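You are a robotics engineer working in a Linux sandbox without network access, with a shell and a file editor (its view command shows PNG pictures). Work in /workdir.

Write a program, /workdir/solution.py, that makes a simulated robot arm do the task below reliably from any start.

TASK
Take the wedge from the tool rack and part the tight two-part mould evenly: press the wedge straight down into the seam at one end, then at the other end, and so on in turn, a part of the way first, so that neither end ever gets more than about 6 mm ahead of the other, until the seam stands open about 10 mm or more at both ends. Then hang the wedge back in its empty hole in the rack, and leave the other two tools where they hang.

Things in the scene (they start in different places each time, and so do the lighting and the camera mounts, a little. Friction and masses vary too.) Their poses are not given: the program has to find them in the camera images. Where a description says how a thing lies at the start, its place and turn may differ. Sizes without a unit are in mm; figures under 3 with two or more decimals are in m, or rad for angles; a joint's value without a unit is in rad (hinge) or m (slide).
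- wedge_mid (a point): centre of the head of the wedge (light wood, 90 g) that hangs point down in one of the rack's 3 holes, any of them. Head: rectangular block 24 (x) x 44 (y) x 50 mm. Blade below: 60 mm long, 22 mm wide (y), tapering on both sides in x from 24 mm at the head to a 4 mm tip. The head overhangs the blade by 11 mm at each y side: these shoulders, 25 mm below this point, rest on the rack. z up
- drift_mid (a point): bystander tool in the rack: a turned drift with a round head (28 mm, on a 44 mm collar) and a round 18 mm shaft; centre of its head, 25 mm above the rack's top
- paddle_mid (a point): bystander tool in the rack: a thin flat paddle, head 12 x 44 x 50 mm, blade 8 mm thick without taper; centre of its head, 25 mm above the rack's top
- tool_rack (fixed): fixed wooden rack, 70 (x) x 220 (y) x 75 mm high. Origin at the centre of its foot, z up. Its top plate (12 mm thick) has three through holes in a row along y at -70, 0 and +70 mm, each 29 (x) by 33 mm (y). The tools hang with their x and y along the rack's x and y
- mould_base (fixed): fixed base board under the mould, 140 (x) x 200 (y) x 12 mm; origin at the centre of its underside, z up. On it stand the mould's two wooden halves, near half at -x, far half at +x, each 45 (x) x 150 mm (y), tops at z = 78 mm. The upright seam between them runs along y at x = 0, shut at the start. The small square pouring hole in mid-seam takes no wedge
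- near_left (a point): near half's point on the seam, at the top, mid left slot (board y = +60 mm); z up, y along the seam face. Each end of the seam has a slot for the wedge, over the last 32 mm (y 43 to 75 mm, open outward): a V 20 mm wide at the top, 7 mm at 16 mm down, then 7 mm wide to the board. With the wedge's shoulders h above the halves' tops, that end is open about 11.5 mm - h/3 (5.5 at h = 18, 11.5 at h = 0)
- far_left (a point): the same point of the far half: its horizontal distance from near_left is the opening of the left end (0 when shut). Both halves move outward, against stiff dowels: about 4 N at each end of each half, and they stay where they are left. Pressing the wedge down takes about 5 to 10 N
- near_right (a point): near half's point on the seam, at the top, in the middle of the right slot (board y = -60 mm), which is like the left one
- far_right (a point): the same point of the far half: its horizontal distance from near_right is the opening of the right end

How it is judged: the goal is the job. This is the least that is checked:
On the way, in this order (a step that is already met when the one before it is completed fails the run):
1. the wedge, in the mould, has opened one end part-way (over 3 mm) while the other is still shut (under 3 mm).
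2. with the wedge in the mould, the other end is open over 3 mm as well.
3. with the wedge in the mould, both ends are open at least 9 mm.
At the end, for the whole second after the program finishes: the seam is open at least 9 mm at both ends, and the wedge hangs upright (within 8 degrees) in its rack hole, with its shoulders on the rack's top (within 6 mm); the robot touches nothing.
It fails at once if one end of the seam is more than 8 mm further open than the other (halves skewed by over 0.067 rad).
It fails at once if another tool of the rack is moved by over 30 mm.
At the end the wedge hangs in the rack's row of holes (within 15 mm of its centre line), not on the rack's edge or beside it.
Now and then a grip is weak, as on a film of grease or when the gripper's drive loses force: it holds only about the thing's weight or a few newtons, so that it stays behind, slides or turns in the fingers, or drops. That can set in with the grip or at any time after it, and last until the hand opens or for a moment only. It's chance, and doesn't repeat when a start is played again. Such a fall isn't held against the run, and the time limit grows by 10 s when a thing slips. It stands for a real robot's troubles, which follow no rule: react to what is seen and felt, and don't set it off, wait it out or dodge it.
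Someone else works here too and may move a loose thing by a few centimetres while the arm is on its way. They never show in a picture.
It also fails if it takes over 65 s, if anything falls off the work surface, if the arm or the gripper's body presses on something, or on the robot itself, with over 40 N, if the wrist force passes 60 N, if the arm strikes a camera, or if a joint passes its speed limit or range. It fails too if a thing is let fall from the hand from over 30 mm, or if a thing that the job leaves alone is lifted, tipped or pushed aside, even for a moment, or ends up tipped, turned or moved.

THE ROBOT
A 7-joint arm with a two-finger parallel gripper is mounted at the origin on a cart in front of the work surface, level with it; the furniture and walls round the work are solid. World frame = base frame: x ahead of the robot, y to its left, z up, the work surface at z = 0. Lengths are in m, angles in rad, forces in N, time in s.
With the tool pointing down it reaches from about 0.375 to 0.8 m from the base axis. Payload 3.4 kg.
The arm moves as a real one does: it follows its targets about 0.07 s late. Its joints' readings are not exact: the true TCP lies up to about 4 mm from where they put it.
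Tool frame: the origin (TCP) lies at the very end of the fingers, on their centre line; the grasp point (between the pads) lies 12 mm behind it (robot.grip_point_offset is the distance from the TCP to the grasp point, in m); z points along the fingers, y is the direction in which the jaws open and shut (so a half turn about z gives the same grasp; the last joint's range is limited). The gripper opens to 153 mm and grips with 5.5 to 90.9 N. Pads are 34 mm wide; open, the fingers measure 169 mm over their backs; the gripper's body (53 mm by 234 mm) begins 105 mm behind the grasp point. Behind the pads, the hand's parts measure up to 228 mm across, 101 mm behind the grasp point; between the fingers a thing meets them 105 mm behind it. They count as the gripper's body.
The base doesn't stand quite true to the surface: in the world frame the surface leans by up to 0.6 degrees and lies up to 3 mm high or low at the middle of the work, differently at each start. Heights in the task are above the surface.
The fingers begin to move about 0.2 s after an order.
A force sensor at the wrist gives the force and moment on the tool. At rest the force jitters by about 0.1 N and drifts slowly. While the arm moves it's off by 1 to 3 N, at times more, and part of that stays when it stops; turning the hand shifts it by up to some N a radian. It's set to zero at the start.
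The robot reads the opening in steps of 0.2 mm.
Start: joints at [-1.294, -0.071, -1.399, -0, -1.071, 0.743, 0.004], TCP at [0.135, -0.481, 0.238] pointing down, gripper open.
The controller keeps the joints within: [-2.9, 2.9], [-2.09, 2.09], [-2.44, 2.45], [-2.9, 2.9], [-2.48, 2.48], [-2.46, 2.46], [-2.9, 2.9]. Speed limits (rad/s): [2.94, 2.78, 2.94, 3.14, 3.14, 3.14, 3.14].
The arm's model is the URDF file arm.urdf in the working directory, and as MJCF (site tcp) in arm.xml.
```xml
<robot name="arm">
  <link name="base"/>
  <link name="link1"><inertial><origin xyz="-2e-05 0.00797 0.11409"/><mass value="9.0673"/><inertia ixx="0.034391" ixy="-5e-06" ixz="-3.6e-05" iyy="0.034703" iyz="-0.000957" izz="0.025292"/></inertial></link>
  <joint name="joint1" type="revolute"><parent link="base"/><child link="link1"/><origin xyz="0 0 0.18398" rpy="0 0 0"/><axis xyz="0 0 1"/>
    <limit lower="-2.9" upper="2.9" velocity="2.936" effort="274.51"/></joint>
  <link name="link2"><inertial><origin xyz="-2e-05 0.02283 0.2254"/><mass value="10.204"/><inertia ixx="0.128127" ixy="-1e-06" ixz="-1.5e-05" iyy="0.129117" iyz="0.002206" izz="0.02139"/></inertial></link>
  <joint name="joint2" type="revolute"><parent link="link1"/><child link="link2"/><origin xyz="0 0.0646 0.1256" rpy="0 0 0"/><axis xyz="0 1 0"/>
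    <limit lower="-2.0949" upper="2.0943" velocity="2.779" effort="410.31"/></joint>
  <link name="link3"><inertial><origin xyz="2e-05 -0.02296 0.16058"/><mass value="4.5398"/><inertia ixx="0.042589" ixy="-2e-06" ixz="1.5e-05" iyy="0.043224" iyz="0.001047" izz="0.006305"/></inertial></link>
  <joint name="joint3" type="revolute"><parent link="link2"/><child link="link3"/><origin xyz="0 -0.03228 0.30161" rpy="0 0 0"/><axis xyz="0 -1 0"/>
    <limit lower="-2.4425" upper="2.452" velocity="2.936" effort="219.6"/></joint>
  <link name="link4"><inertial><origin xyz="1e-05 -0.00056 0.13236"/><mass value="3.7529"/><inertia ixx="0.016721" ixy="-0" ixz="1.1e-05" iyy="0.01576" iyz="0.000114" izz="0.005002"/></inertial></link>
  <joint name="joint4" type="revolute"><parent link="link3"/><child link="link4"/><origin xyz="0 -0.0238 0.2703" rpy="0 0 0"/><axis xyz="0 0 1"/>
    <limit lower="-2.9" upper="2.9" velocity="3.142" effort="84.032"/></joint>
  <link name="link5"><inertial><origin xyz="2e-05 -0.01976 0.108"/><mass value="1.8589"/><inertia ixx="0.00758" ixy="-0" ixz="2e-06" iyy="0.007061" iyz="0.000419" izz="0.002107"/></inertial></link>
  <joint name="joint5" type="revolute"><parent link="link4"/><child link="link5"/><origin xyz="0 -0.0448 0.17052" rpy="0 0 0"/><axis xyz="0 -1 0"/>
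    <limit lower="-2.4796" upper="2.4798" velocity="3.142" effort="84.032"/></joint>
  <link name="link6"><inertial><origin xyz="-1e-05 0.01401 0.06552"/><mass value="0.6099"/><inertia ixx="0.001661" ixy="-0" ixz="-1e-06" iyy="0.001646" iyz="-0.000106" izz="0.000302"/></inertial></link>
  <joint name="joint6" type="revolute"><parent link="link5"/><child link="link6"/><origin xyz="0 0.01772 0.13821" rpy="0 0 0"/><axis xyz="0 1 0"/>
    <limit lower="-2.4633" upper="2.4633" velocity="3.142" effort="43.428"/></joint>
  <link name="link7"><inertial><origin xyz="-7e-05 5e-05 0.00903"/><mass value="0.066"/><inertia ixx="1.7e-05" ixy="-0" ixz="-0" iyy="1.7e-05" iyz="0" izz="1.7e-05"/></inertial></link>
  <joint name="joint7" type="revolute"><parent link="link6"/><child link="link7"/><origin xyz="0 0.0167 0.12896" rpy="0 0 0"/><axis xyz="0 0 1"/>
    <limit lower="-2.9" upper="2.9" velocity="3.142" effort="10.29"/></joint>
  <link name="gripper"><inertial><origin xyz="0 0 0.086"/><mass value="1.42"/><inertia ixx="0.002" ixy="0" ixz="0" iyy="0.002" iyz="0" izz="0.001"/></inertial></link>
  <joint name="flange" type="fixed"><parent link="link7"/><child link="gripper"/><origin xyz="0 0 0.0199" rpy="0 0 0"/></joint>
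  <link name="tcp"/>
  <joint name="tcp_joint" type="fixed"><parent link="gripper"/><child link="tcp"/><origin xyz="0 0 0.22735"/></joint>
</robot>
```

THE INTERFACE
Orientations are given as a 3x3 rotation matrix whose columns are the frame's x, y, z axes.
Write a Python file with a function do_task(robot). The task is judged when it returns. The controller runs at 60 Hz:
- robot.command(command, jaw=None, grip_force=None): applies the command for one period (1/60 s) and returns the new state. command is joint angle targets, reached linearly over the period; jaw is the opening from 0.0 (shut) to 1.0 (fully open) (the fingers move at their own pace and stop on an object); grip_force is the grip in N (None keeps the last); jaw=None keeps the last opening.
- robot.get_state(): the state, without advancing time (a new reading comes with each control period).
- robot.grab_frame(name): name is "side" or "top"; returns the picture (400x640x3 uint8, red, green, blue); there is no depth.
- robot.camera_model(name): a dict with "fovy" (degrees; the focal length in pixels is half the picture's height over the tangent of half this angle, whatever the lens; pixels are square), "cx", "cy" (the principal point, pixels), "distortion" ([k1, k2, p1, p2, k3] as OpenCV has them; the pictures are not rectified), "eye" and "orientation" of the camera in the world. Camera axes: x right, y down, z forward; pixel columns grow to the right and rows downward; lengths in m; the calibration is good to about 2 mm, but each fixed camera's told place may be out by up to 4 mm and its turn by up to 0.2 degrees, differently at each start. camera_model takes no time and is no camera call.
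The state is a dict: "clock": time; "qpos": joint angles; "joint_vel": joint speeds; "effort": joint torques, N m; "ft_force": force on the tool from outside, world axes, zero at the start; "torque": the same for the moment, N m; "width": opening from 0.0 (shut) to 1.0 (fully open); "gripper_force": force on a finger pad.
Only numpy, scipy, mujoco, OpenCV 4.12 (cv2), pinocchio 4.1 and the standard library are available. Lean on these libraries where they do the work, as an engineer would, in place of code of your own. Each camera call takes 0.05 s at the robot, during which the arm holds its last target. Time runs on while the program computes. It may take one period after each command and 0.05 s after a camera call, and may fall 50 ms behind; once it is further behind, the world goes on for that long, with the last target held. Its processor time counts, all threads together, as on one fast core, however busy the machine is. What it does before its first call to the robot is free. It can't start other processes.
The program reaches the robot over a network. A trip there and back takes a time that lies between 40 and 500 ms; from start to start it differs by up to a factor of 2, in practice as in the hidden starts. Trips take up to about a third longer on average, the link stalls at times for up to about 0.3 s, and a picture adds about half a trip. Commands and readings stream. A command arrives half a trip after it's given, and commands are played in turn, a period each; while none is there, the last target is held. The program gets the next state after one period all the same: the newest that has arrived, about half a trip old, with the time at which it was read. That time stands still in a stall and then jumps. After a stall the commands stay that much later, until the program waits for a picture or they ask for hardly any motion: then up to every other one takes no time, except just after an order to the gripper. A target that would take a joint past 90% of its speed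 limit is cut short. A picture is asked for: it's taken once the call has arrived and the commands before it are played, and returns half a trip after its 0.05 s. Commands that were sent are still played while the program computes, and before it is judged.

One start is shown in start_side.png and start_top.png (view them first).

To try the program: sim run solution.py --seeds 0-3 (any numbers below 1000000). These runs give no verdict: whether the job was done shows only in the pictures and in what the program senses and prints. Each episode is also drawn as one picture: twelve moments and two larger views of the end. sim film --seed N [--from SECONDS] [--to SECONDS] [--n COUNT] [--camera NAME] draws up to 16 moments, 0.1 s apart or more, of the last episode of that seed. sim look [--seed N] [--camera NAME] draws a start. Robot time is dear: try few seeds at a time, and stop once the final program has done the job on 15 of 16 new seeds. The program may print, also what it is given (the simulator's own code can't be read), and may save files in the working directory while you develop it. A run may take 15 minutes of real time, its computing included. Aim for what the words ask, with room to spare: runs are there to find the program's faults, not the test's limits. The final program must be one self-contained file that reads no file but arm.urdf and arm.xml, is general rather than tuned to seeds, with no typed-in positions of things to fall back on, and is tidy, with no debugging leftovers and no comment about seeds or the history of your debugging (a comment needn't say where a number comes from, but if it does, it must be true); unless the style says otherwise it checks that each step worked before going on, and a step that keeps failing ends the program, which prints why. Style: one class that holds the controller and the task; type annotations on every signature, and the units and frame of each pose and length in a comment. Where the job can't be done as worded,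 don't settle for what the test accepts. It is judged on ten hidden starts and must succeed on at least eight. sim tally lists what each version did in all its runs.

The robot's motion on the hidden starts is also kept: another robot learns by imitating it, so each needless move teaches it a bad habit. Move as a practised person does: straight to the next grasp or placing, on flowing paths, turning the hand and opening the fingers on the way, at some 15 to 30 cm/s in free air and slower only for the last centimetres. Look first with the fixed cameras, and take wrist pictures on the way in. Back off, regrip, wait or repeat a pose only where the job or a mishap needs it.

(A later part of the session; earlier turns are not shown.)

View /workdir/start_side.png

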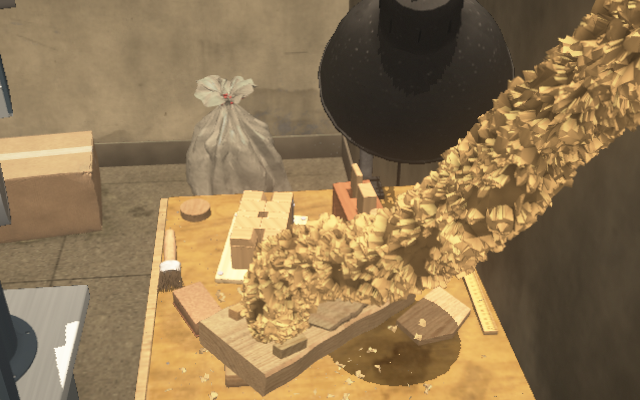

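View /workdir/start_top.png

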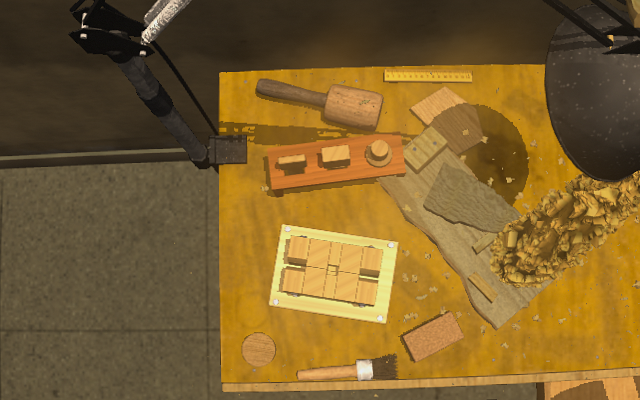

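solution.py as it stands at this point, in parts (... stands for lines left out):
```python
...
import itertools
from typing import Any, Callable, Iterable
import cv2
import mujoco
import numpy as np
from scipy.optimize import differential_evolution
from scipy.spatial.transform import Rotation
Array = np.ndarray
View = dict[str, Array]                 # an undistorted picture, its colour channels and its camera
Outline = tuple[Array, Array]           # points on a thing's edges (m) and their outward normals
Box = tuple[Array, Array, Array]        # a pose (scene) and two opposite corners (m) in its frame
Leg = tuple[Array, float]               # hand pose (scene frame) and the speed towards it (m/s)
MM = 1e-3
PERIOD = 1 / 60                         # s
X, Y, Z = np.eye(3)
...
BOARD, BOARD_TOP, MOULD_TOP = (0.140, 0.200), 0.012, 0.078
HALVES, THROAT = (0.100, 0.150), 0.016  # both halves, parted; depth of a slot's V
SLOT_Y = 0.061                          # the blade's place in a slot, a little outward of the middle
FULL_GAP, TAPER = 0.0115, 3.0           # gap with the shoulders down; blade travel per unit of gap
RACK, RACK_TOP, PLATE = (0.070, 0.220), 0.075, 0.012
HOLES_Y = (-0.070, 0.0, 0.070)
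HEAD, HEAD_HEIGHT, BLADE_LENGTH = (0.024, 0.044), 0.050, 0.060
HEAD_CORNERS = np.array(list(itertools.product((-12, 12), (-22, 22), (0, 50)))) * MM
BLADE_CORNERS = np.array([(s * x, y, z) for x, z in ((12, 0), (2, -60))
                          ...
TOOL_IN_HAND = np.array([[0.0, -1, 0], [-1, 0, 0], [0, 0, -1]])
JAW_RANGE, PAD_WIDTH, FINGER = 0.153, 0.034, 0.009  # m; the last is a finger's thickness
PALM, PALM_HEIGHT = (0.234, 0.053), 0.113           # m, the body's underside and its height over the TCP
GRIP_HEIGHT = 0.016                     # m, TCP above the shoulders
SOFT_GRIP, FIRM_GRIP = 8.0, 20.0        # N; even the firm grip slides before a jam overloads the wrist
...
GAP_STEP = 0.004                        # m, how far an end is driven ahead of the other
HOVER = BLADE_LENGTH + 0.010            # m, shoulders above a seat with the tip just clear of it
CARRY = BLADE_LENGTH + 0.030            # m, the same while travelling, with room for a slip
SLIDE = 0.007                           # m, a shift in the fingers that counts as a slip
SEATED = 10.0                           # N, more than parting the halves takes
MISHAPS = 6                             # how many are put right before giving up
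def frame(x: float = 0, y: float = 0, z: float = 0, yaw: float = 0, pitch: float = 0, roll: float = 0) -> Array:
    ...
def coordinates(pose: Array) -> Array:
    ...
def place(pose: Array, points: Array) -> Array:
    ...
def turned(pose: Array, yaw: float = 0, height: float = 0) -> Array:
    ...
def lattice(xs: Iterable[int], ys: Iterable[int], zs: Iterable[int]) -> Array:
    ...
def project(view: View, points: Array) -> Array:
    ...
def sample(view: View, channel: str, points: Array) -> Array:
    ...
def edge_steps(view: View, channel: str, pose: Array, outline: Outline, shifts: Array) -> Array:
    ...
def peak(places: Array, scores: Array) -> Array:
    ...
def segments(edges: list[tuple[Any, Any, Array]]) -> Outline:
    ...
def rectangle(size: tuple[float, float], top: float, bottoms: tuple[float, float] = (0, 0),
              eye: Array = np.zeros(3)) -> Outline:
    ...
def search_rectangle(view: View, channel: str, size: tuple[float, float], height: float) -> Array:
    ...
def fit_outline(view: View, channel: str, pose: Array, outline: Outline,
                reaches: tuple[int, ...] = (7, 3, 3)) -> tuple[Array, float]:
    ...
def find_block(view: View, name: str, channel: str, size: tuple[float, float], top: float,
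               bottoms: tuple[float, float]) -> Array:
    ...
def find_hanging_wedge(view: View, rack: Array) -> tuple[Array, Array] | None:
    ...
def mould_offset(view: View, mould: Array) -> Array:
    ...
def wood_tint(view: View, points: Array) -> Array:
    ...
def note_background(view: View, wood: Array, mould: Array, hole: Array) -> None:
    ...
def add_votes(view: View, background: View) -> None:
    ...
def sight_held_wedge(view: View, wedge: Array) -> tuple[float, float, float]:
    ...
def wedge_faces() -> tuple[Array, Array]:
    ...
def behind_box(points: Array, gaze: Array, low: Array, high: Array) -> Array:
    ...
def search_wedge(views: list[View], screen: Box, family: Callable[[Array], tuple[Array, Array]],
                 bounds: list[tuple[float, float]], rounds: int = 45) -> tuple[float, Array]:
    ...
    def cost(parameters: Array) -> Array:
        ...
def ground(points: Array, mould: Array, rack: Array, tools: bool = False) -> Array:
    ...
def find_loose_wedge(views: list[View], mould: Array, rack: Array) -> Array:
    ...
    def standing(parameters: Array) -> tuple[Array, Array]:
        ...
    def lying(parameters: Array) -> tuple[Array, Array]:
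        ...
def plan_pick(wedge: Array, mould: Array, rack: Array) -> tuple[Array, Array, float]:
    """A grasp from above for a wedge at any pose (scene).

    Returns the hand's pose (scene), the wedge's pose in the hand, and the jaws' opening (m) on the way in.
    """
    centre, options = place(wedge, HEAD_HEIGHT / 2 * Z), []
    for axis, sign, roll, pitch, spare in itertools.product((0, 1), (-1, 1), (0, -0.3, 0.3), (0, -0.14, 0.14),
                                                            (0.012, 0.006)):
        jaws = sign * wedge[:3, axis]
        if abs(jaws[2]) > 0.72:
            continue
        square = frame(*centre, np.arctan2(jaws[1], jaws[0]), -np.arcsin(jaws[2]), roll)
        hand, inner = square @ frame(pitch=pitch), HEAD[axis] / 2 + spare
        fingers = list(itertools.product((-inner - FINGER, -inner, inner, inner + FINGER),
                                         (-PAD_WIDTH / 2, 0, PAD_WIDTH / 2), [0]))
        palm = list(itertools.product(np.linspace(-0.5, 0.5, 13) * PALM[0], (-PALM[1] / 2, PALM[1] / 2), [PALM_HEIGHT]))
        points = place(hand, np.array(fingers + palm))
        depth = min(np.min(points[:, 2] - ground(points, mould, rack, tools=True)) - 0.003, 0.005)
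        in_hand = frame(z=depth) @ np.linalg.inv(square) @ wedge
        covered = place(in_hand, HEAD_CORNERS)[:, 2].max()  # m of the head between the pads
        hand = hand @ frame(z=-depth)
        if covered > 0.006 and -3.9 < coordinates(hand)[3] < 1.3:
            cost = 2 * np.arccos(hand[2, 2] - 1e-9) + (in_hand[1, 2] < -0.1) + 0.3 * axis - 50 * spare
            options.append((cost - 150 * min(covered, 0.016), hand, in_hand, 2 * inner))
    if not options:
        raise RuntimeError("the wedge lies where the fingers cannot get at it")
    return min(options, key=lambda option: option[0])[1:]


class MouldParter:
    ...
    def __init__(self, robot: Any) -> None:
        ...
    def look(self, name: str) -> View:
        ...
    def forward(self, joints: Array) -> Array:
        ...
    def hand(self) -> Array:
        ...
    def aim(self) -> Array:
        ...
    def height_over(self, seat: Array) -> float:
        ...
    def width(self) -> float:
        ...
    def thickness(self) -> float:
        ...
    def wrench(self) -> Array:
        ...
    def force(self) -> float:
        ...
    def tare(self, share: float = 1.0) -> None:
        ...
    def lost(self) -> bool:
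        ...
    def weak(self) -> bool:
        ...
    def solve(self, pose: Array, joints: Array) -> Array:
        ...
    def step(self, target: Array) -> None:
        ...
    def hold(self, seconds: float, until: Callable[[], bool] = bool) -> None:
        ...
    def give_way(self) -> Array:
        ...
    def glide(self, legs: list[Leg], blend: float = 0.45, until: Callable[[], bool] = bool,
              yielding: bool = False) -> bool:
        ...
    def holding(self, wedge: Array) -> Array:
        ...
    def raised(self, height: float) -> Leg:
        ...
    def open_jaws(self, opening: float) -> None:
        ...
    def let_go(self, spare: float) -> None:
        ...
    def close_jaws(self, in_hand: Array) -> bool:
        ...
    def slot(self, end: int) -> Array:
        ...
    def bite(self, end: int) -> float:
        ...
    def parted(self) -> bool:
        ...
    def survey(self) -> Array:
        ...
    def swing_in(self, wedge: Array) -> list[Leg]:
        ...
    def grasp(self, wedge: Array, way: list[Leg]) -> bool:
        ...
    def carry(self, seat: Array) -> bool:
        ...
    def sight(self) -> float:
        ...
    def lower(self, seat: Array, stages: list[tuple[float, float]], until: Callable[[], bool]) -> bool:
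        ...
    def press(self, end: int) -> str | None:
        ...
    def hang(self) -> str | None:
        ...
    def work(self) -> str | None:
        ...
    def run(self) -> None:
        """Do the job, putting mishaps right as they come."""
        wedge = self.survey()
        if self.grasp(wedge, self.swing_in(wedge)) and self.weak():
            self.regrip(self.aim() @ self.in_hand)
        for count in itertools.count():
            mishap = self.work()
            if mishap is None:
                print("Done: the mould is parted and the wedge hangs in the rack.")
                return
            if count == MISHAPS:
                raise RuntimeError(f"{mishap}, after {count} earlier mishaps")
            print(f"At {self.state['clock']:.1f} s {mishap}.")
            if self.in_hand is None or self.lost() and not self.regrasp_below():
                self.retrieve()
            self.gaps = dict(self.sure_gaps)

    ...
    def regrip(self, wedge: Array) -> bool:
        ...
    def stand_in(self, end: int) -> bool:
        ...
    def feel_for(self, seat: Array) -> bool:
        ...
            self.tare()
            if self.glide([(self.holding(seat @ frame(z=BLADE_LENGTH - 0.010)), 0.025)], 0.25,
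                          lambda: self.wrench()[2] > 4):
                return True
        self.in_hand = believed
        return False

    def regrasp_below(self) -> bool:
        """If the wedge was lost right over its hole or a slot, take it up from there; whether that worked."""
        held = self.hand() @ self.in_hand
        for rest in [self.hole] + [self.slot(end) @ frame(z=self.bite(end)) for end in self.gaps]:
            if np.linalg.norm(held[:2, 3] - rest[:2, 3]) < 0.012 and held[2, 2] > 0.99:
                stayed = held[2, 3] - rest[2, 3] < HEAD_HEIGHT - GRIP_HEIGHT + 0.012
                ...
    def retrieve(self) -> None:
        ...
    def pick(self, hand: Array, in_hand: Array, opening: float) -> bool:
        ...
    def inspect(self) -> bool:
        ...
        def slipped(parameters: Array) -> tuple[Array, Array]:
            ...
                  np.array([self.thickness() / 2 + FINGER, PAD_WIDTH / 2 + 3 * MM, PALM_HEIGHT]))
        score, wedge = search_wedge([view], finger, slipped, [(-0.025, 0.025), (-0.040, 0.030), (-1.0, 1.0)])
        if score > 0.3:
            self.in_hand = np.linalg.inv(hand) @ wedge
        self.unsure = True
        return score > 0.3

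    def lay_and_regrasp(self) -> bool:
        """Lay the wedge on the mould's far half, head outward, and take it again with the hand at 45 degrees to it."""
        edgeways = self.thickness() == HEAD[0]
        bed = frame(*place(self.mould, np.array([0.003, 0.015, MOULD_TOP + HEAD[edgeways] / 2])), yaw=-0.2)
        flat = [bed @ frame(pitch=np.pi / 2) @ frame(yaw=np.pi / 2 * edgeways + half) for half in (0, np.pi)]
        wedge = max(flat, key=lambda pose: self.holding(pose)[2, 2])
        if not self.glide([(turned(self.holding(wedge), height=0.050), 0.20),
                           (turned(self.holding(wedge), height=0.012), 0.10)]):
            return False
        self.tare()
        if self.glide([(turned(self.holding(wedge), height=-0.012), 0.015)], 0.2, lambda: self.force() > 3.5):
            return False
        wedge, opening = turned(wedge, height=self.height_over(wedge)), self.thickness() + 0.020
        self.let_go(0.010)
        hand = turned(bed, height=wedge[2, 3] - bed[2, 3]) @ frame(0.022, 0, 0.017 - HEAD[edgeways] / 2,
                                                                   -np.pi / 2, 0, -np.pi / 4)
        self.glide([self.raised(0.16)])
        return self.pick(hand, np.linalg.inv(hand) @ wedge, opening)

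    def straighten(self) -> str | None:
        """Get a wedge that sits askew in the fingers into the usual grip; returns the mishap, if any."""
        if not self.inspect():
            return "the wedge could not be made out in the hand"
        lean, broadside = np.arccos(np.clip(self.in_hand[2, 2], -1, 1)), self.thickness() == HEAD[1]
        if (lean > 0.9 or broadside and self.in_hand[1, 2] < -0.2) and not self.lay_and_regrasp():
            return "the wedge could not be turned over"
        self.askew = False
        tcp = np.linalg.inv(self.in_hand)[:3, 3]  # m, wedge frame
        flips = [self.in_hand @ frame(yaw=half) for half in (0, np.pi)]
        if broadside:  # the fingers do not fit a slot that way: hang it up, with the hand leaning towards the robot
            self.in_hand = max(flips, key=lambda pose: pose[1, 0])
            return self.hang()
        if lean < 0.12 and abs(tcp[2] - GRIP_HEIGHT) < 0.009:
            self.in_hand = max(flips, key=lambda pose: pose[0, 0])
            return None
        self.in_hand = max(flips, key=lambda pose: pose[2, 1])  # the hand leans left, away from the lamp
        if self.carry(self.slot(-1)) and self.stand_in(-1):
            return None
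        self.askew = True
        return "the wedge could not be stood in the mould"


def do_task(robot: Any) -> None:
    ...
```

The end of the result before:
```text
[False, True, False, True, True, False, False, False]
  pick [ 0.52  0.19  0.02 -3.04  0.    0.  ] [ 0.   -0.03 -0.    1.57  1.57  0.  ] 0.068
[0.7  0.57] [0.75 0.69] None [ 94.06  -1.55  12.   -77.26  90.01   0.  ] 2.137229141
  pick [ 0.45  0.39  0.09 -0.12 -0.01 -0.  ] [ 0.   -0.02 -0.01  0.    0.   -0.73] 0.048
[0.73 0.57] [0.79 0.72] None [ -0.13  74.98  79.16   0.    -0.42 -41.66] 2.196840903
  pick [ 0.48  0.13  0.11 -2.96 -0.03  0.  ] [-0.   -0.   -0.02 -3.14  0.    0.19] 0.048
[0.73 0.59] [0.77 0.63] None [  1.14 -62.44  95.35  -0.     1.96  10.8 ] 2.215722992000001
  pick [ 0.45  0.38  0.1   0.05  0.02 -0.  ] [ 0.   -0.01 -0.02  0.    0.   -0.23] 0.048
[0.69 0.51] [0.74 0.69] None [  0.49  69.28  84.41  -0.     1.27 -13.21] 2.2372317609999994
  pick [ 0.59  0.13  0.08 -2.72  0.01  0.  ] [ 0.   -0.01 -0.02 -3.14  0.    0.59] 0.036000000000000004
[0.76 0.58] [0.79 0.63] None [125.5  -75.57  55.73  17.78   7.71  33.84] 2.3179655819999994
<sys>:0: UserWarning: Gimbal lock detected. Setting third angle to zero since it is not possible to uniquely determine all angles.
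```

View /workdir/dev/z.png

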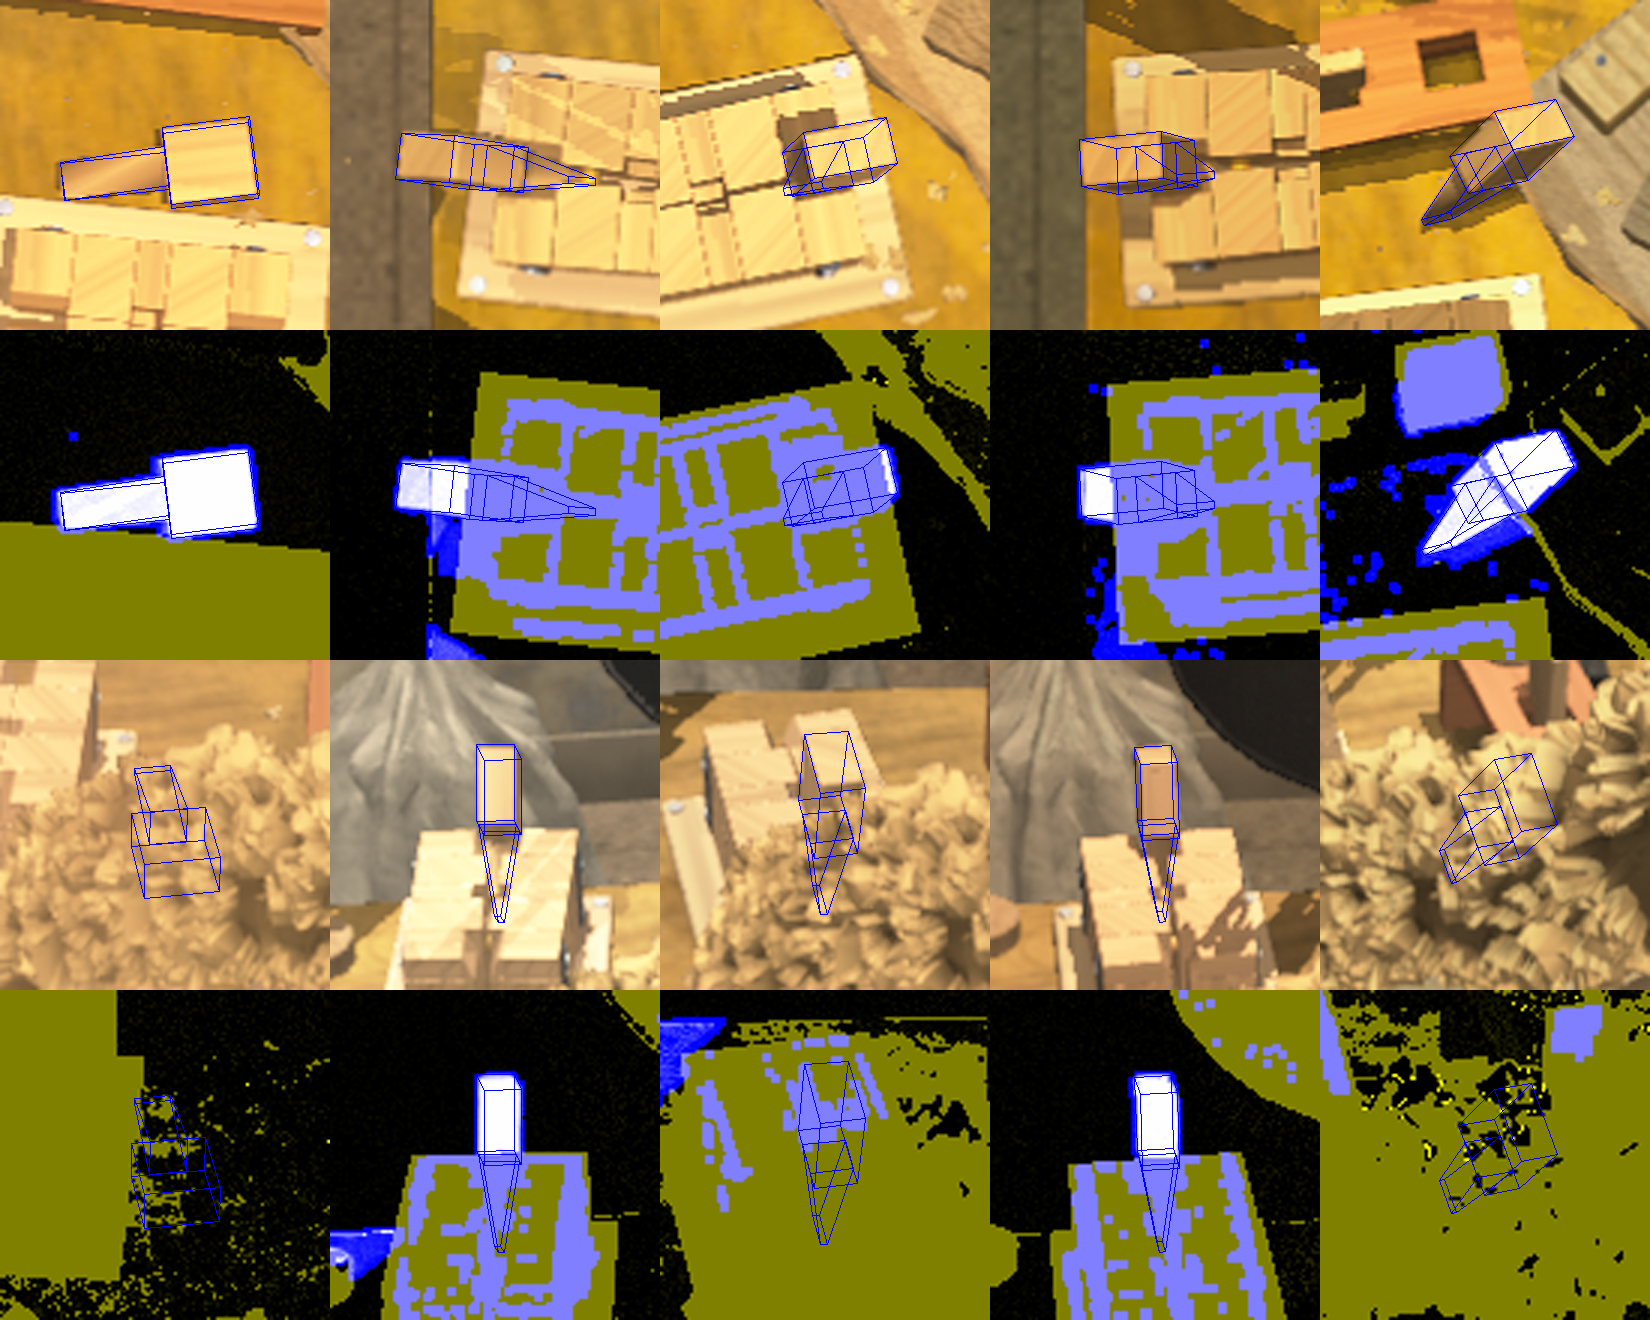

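```bash
cd /workdir; python - <<'E'
s=open('solution.py').read()
def rep(a,b):
    global s
    assert s.count(a)==1,(a,s.count(a)); s=s.replace(a,b)
rep('''        if covered > 0.006 and -3.9 < coordinates(hand)[3] < 1.3:
            cost = 2 * np.arccos(hand[2, 2] - 1e-9) + (in_hand[1, 2] < -0.1) + 0.3 * axis - 50 * spare
''','''        yaw = coordinates(hand)[3]
        if covered > 0.006 and -3.9 < yaw < 1.3:
            backwards = in_hand[1, 2] < (-0.1 if axis else -0.75)  # it would need a half turn more to stand it up
            cost = 2 * np.arccos(hand[2, 2] - 1e-9) + backwards + 0.3 * axis + 0.1 * abs(yaw + 0.8) - 50 * spare
''')
open('solution.py','w').write(s)
E
cat > dev/drop_tail.py <<'E'

def setup(tap):
    key=round(float(tap.camera_model('top')['eye'][0]),4); rng=np.random.default_rng(int(tap.camera_model('top')['eye'][0]*1e7))
    kind,n,frac=PLAN[int(rng.integers(len(PLAN)))] if isinstance(PLAN,list) else PLAN
    if frac is None: frac=rng.uniform(.1,.8)
    print('fault',kind,n,round(frac,2))
    st=dict(k=-1,on=False,ph=None); c=tap.ctl; carry,lower=c.carry,c.lower
    def carry2(b):
        st['k']+=1; st['a'],st['b']=c.aim()[:2,3],b[:2,3]; st['ph']='carry'
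        try: return carry(b)
        finally: st['ph']=None
    def lower2(seat,*a):
        st['ph']='lower'; st['seat']=seat
        try: return lower(seat,*a)
        finally: st['ph']=None
    c.carry,c.lower=carry2,lower2
    for name in ('inspect','lay_and_regrasp','stand_in','regrip','retrieve','regrasp_below','pick','feel_for','sight','hang'):
        def wrap(f,name=name):
            def g(*a):
                r=f(*a); ih=None if c.in_hand is None else np.r_[c.in_hand[:3,3]*1e3,np.degrees(np.arctan2(c.in_hand[1,2],c.in_hand[2,2]))].round(0)
                print('   ',name,r,ih,round(c.state['clock'],1)); return r
            return g
        setattr(c,name,wrap(getattr(c,name)))
    def hook(s,jaw,g):
        if st['k']==n and not st['on']:
            if kind in('drop','slide') and st['ph']=='carry':
                u=np.linalg.norm(c.aim()[:2,3]-st['a'])/np.linalg.norm(st['b']-st['a'])
                if u>frac-.25 and c.aim()[2,3]>.12: st['on']=True; st['t']=22 if kind=='drop' else 4
            if kind=='stay' and st['ph']=='carry': st['on']=True; st['t']=32
            if kind=='press' and st['ph']=='lower' and c.aim()[2,3]-st['seat'][2,3]<frac: st['on']=True; st['t']=25
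        if st['on'] and st['t']>0: st['t']-=1; return .0252/.153,g
        return jaw,g
    tap.hook=hook
    # the injected release stands for grease, which the pad force does not show
    weak=c.weak; c.weak=lambda: weak() and c.state['gripper_force']>1
E
mk(){ (cat solution.py dev/harness_tail.py dev/drop_tail.py; echo "PLAN=$1") > dev/h.py; }
mk "('drop',0,.47)"; sim run dev/h.py --seeds 10
mk "('drop',2,.15)"; sim run dev/h.py --seeds 13
mk "('drop',4,.67)"; sim run dev/h.py --seeds 16
mk "('press',1,.055)"; sim run dev/h.py --seeds 18
```

```text
seed 10: stopped at 63.92 s: the program stopped with an error, or used up its computing time (63.92 s, 2.63 s of it while the program computed)
  peaks (forces smoothed over 0.04 s; joint_speed as a share of its limit): {'wrist_N': 15.57, 'joint_speed': 0.4}
  printed:
    Traceback (most recent call last):
      File "/workdir/dev/h.py", line 958, in do_task
        c.glide([(a,.2),(frame(.30,.46,.25),.3)],limit=25); tap.grab_frame('top'); tap.grab_frame('side')
        ~~~~~~~^^^^^^^^^^^^^^^^^^^^^^^^^^^^^^^^^^^^^^^^^^^
    TypeError: MouldParter.glide() got an unexpected keyword argument 'limit'
    fault drop 0 0.47
        regrip True [  0.   0. -16.   0.] 7.2
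    At 9.1 s the wedge slipped or caught on the way to the mould.
        regrasp_below False [  0.   0. -16.   0.] 9.1
        pick True [  0. -25.   5.  90.] 19.4
        retrieve None [  0. -25.   5.  90.] 20.1
        inspect True [  0. -23.   6.  90.] 22.8
        pick True [  0. -19. -11.  45.] 30.9
        lay_and_regrasp True [  0. -19. -11.  45.] 30.9
        feel_for True [  0. -19. -11.  45.] 35.2
        regrip True [  0.   0. -16.   0.] 38.5
        stand_in True [  0.   0. -16.   0.] 38.5
        sight 0.0 [  0.   0. -16.   0.] 39.5
        feel_for True [  0.   0. -16.   0.] 40.5
    Right end pressed to 4.0 mm.
        sight 0.0 [  0.   0. -16.   0.] 43.3
        feel_for True [  0.   0. -16.   0.] 44.4
    Left end pressed to 8.0 mm.
        sight 0.0 [  0.   0. -16.   0.] 47.6
        feel_for True [  0.   0. -16.   0.] 48.7
    Right end pressed to 11.5 mm.
        sight 0.0 [  0.   0. -18.   0.] 52.1
        feel_for True [  0.   0. -18.   0.] 53.1
    Left end pressed to 11.5 mm.
        feel_for True [  0.   0. -18.   0.] 57.8
        hang the wedge was set down by feel and needs a look None 60.4
    At 60.4 s the wedge was set down by feel and needs a look.
        retrieve None None 63.9
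    Done: the mould is parted and the wedge hangs in the rack.
    end 63.8833
    saved 1799224952146
seed 10 drawn, picture: /workdir/pics/film_23_10.png
1 run
seed 13: stopped at 20.54 s: the program stopped with an error, or used up its computing time (20.54 s, 2.64 s of it while the program computed)
  peaks (forces smoothed over 0.04 s; joint_speed as a share of its limit): {'wrist_N': 4.08, 'joint_speed': 0.41}
  printed:
    Traceback (most recent call last):
      File "/workdir/dev/h.py", line 958, in do_task
        c.glide([(a,.2),(frame(.30,.46,.25),.3)],limit=25); tap.grab_frame('top'); tap.grab_frame('side')
        ~~~~~~~^^^^^^^^^^^^^^^^^^^^^^^^^^^^^^^^^^^^^^^^^^^
    TypeError: MouldParter.glide() got an unexpected keyword argument 'limit'
    fault drop 2 0.15
        sight 0.0 [  0.   0. -17.   0.] 7.5
    Right end pressed to 4.0 mm.
        sight 0.0 [  0.   0. -17.   0.] 10.6
    Left end pressed to 8.0 mm.
    At 13.3 s the wedge slipped or caught on the way to the mould.
        regrasp_below False [  0.   0. -17.   0.] 13.3
    Stopped the arm cannot follow the path
    end 20.525
    saved 1799224971596
seed 13 drawn, picture: /workdir/pics/film_24_13.png
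1 run
seed 16: stopped at 52.92 s: the program stopped with an error, or used up its computing time (52.92 s, 2.83 s of it while the program computed)
  peaks (forces smoothed over 0.04 s; joint_speed as a share of its limit): {'wrist_N': 17.91, 'joint_speed': 0.52}
  printed:
    Traceback (most recent call last):
      File "/workdir/dev/h.py", line 958, in do_task
        c.glide([(a,.2),(frame(.30,.46,.25),.3)],limit=25); tap.grab_frame('top'); tap.grab_frame('side')
        ~~~~~~~^^^^^^^^^^^^^^^^^^^^^^^^^^^^^^^^^^^^^^^^^^^
    TypeError: MouldParter.glide() got an unexpected keyword argument 'limit'
    fault drop 4 0.67
        regrip True [  0.   0. -16.   0.] 6.6
        sight 0.0 [  0.   0. -16.   0.] 8.9
    Right end pressed to 4.0 mm.
        sight 0.0 [  0.   0. -16.   0.] 12.0
    Left end pressed to 8.0 mm.
        sight 0.0 [  0.   0. -16.   0.] 15.5
    Right end pressed to 11.5 mm.
        sight 0.0 [  0.   0. -15.   0.] 19.5
    Left end pressed to 11.5 mm.
        hang the wedge slipped or caught on the way to the rack [  0.   0. -15.   0.] 23.4
    At 23.4 s the wedge slipped or caught on the way to the rack.
        regrasp_below False [  0.   0. -15.   0.] 23.4
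        pick True [  0.  14. -34. -34.] 33.3
        retrieve None [  0.  14. -34. -34.] 34.0
        inspect True [  0.  18. -36. -34.] 36.7
        feel_for True [  0.  18. -36. -34.] 39.8
        regrip True [ -0.   0. -16.   0.] 44.6
        stand_in True [ -0.   0. -16.   0.] 44.6
        feel_for True [ -0.   0. -16.   0.] 47.6
        hang the wedge was set down by feel and needs a look None 50.3
    At 50.3 s the wedge was set down by feel and needs a look.
        retrieve None None 52.9
    Done: the mould is parted and the wedge hangs in the rack.
    end 52.8833
    saved 1799225011030
seed 16 drawn, picture: /workdir/pics/film_25_16.png
1 run
seed 18: stopped at 64.36 s: the arm or the gripper's body pressed on something with over 40 N (arm wrist1 on wall_x0_c0) (64.36 s, 3.0 s of it while the program computed)
  peaks (forces smoothed over 0.04 s; joint_speed as a share of its limit): {'wrist_N': 10.24, 'joint_speed': 0.45}
  printed:
    fault press 1 0.06
        regrip True [  0.  -0. -16.   0.] 6.7
        sight 0.0 [  0.  -0. -16.   0.] 9.0
    Right end pressed to 4.0 mm.
        sight 0.0 [  0.  -0. -16.   0.] 12.1
    Left end pressed to 8.0 mm.
        sight 0.009000000000000001 [  0.  -0. -16.   0.] 15.5
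        regrip True [  0.  -0. -16.   0.] 18.8
        stand_in True [  0.  -0. -16.   0.] 18.8
    At 18.8 s the wedge slid in the fingers.
        sight 0.0 [  0.  -0. -16.   0.] 20.6
    Left end pressed to 8.0 mm.
        sight 0.0 [  0.  -0. -16.   0.] 24.1
        regrip True [  0.  -0. -16.   0.] 28.4
    At 28.4 s the grip was too weak to press.
        sight -0.023 [  0.  -0. -16.   0.] 29.4
        regrip True [  0.  -0. -16.   0.] 31.9
        stand_in True [  0.  -0. -16.   0.] 31.9
    At 31.9 s the wedge slid in the fingers.
        inspect True [  0.  -8. -39. -10.] 34.4
        feel_for True [  0.  -8. -39. -10.] 37.1
        regrip True [  0.  -0. -16.   0.] 40.1
        stand_in True [  0.  -0. -16.   0.] 40.1
        sight -0.032 [  0.  -0. -16.   0.] 41.1
        feel_for True [  0.  -0. -48.   0.] 41.8
        regrip False None 45.1
        stand_in False None 45.1
    At 45.1 s the wedge slid in the fingers.
        pick True [ -0. -23.  20. 113.] 56.1
        retrieve None [ -0. -23.  20. 113.] 56.9
        inspect True [ -0. -14. -19.  92.] 59.8
seed 18 drawn, picture: /workdir/pics/film_26_18.png
1 run
```

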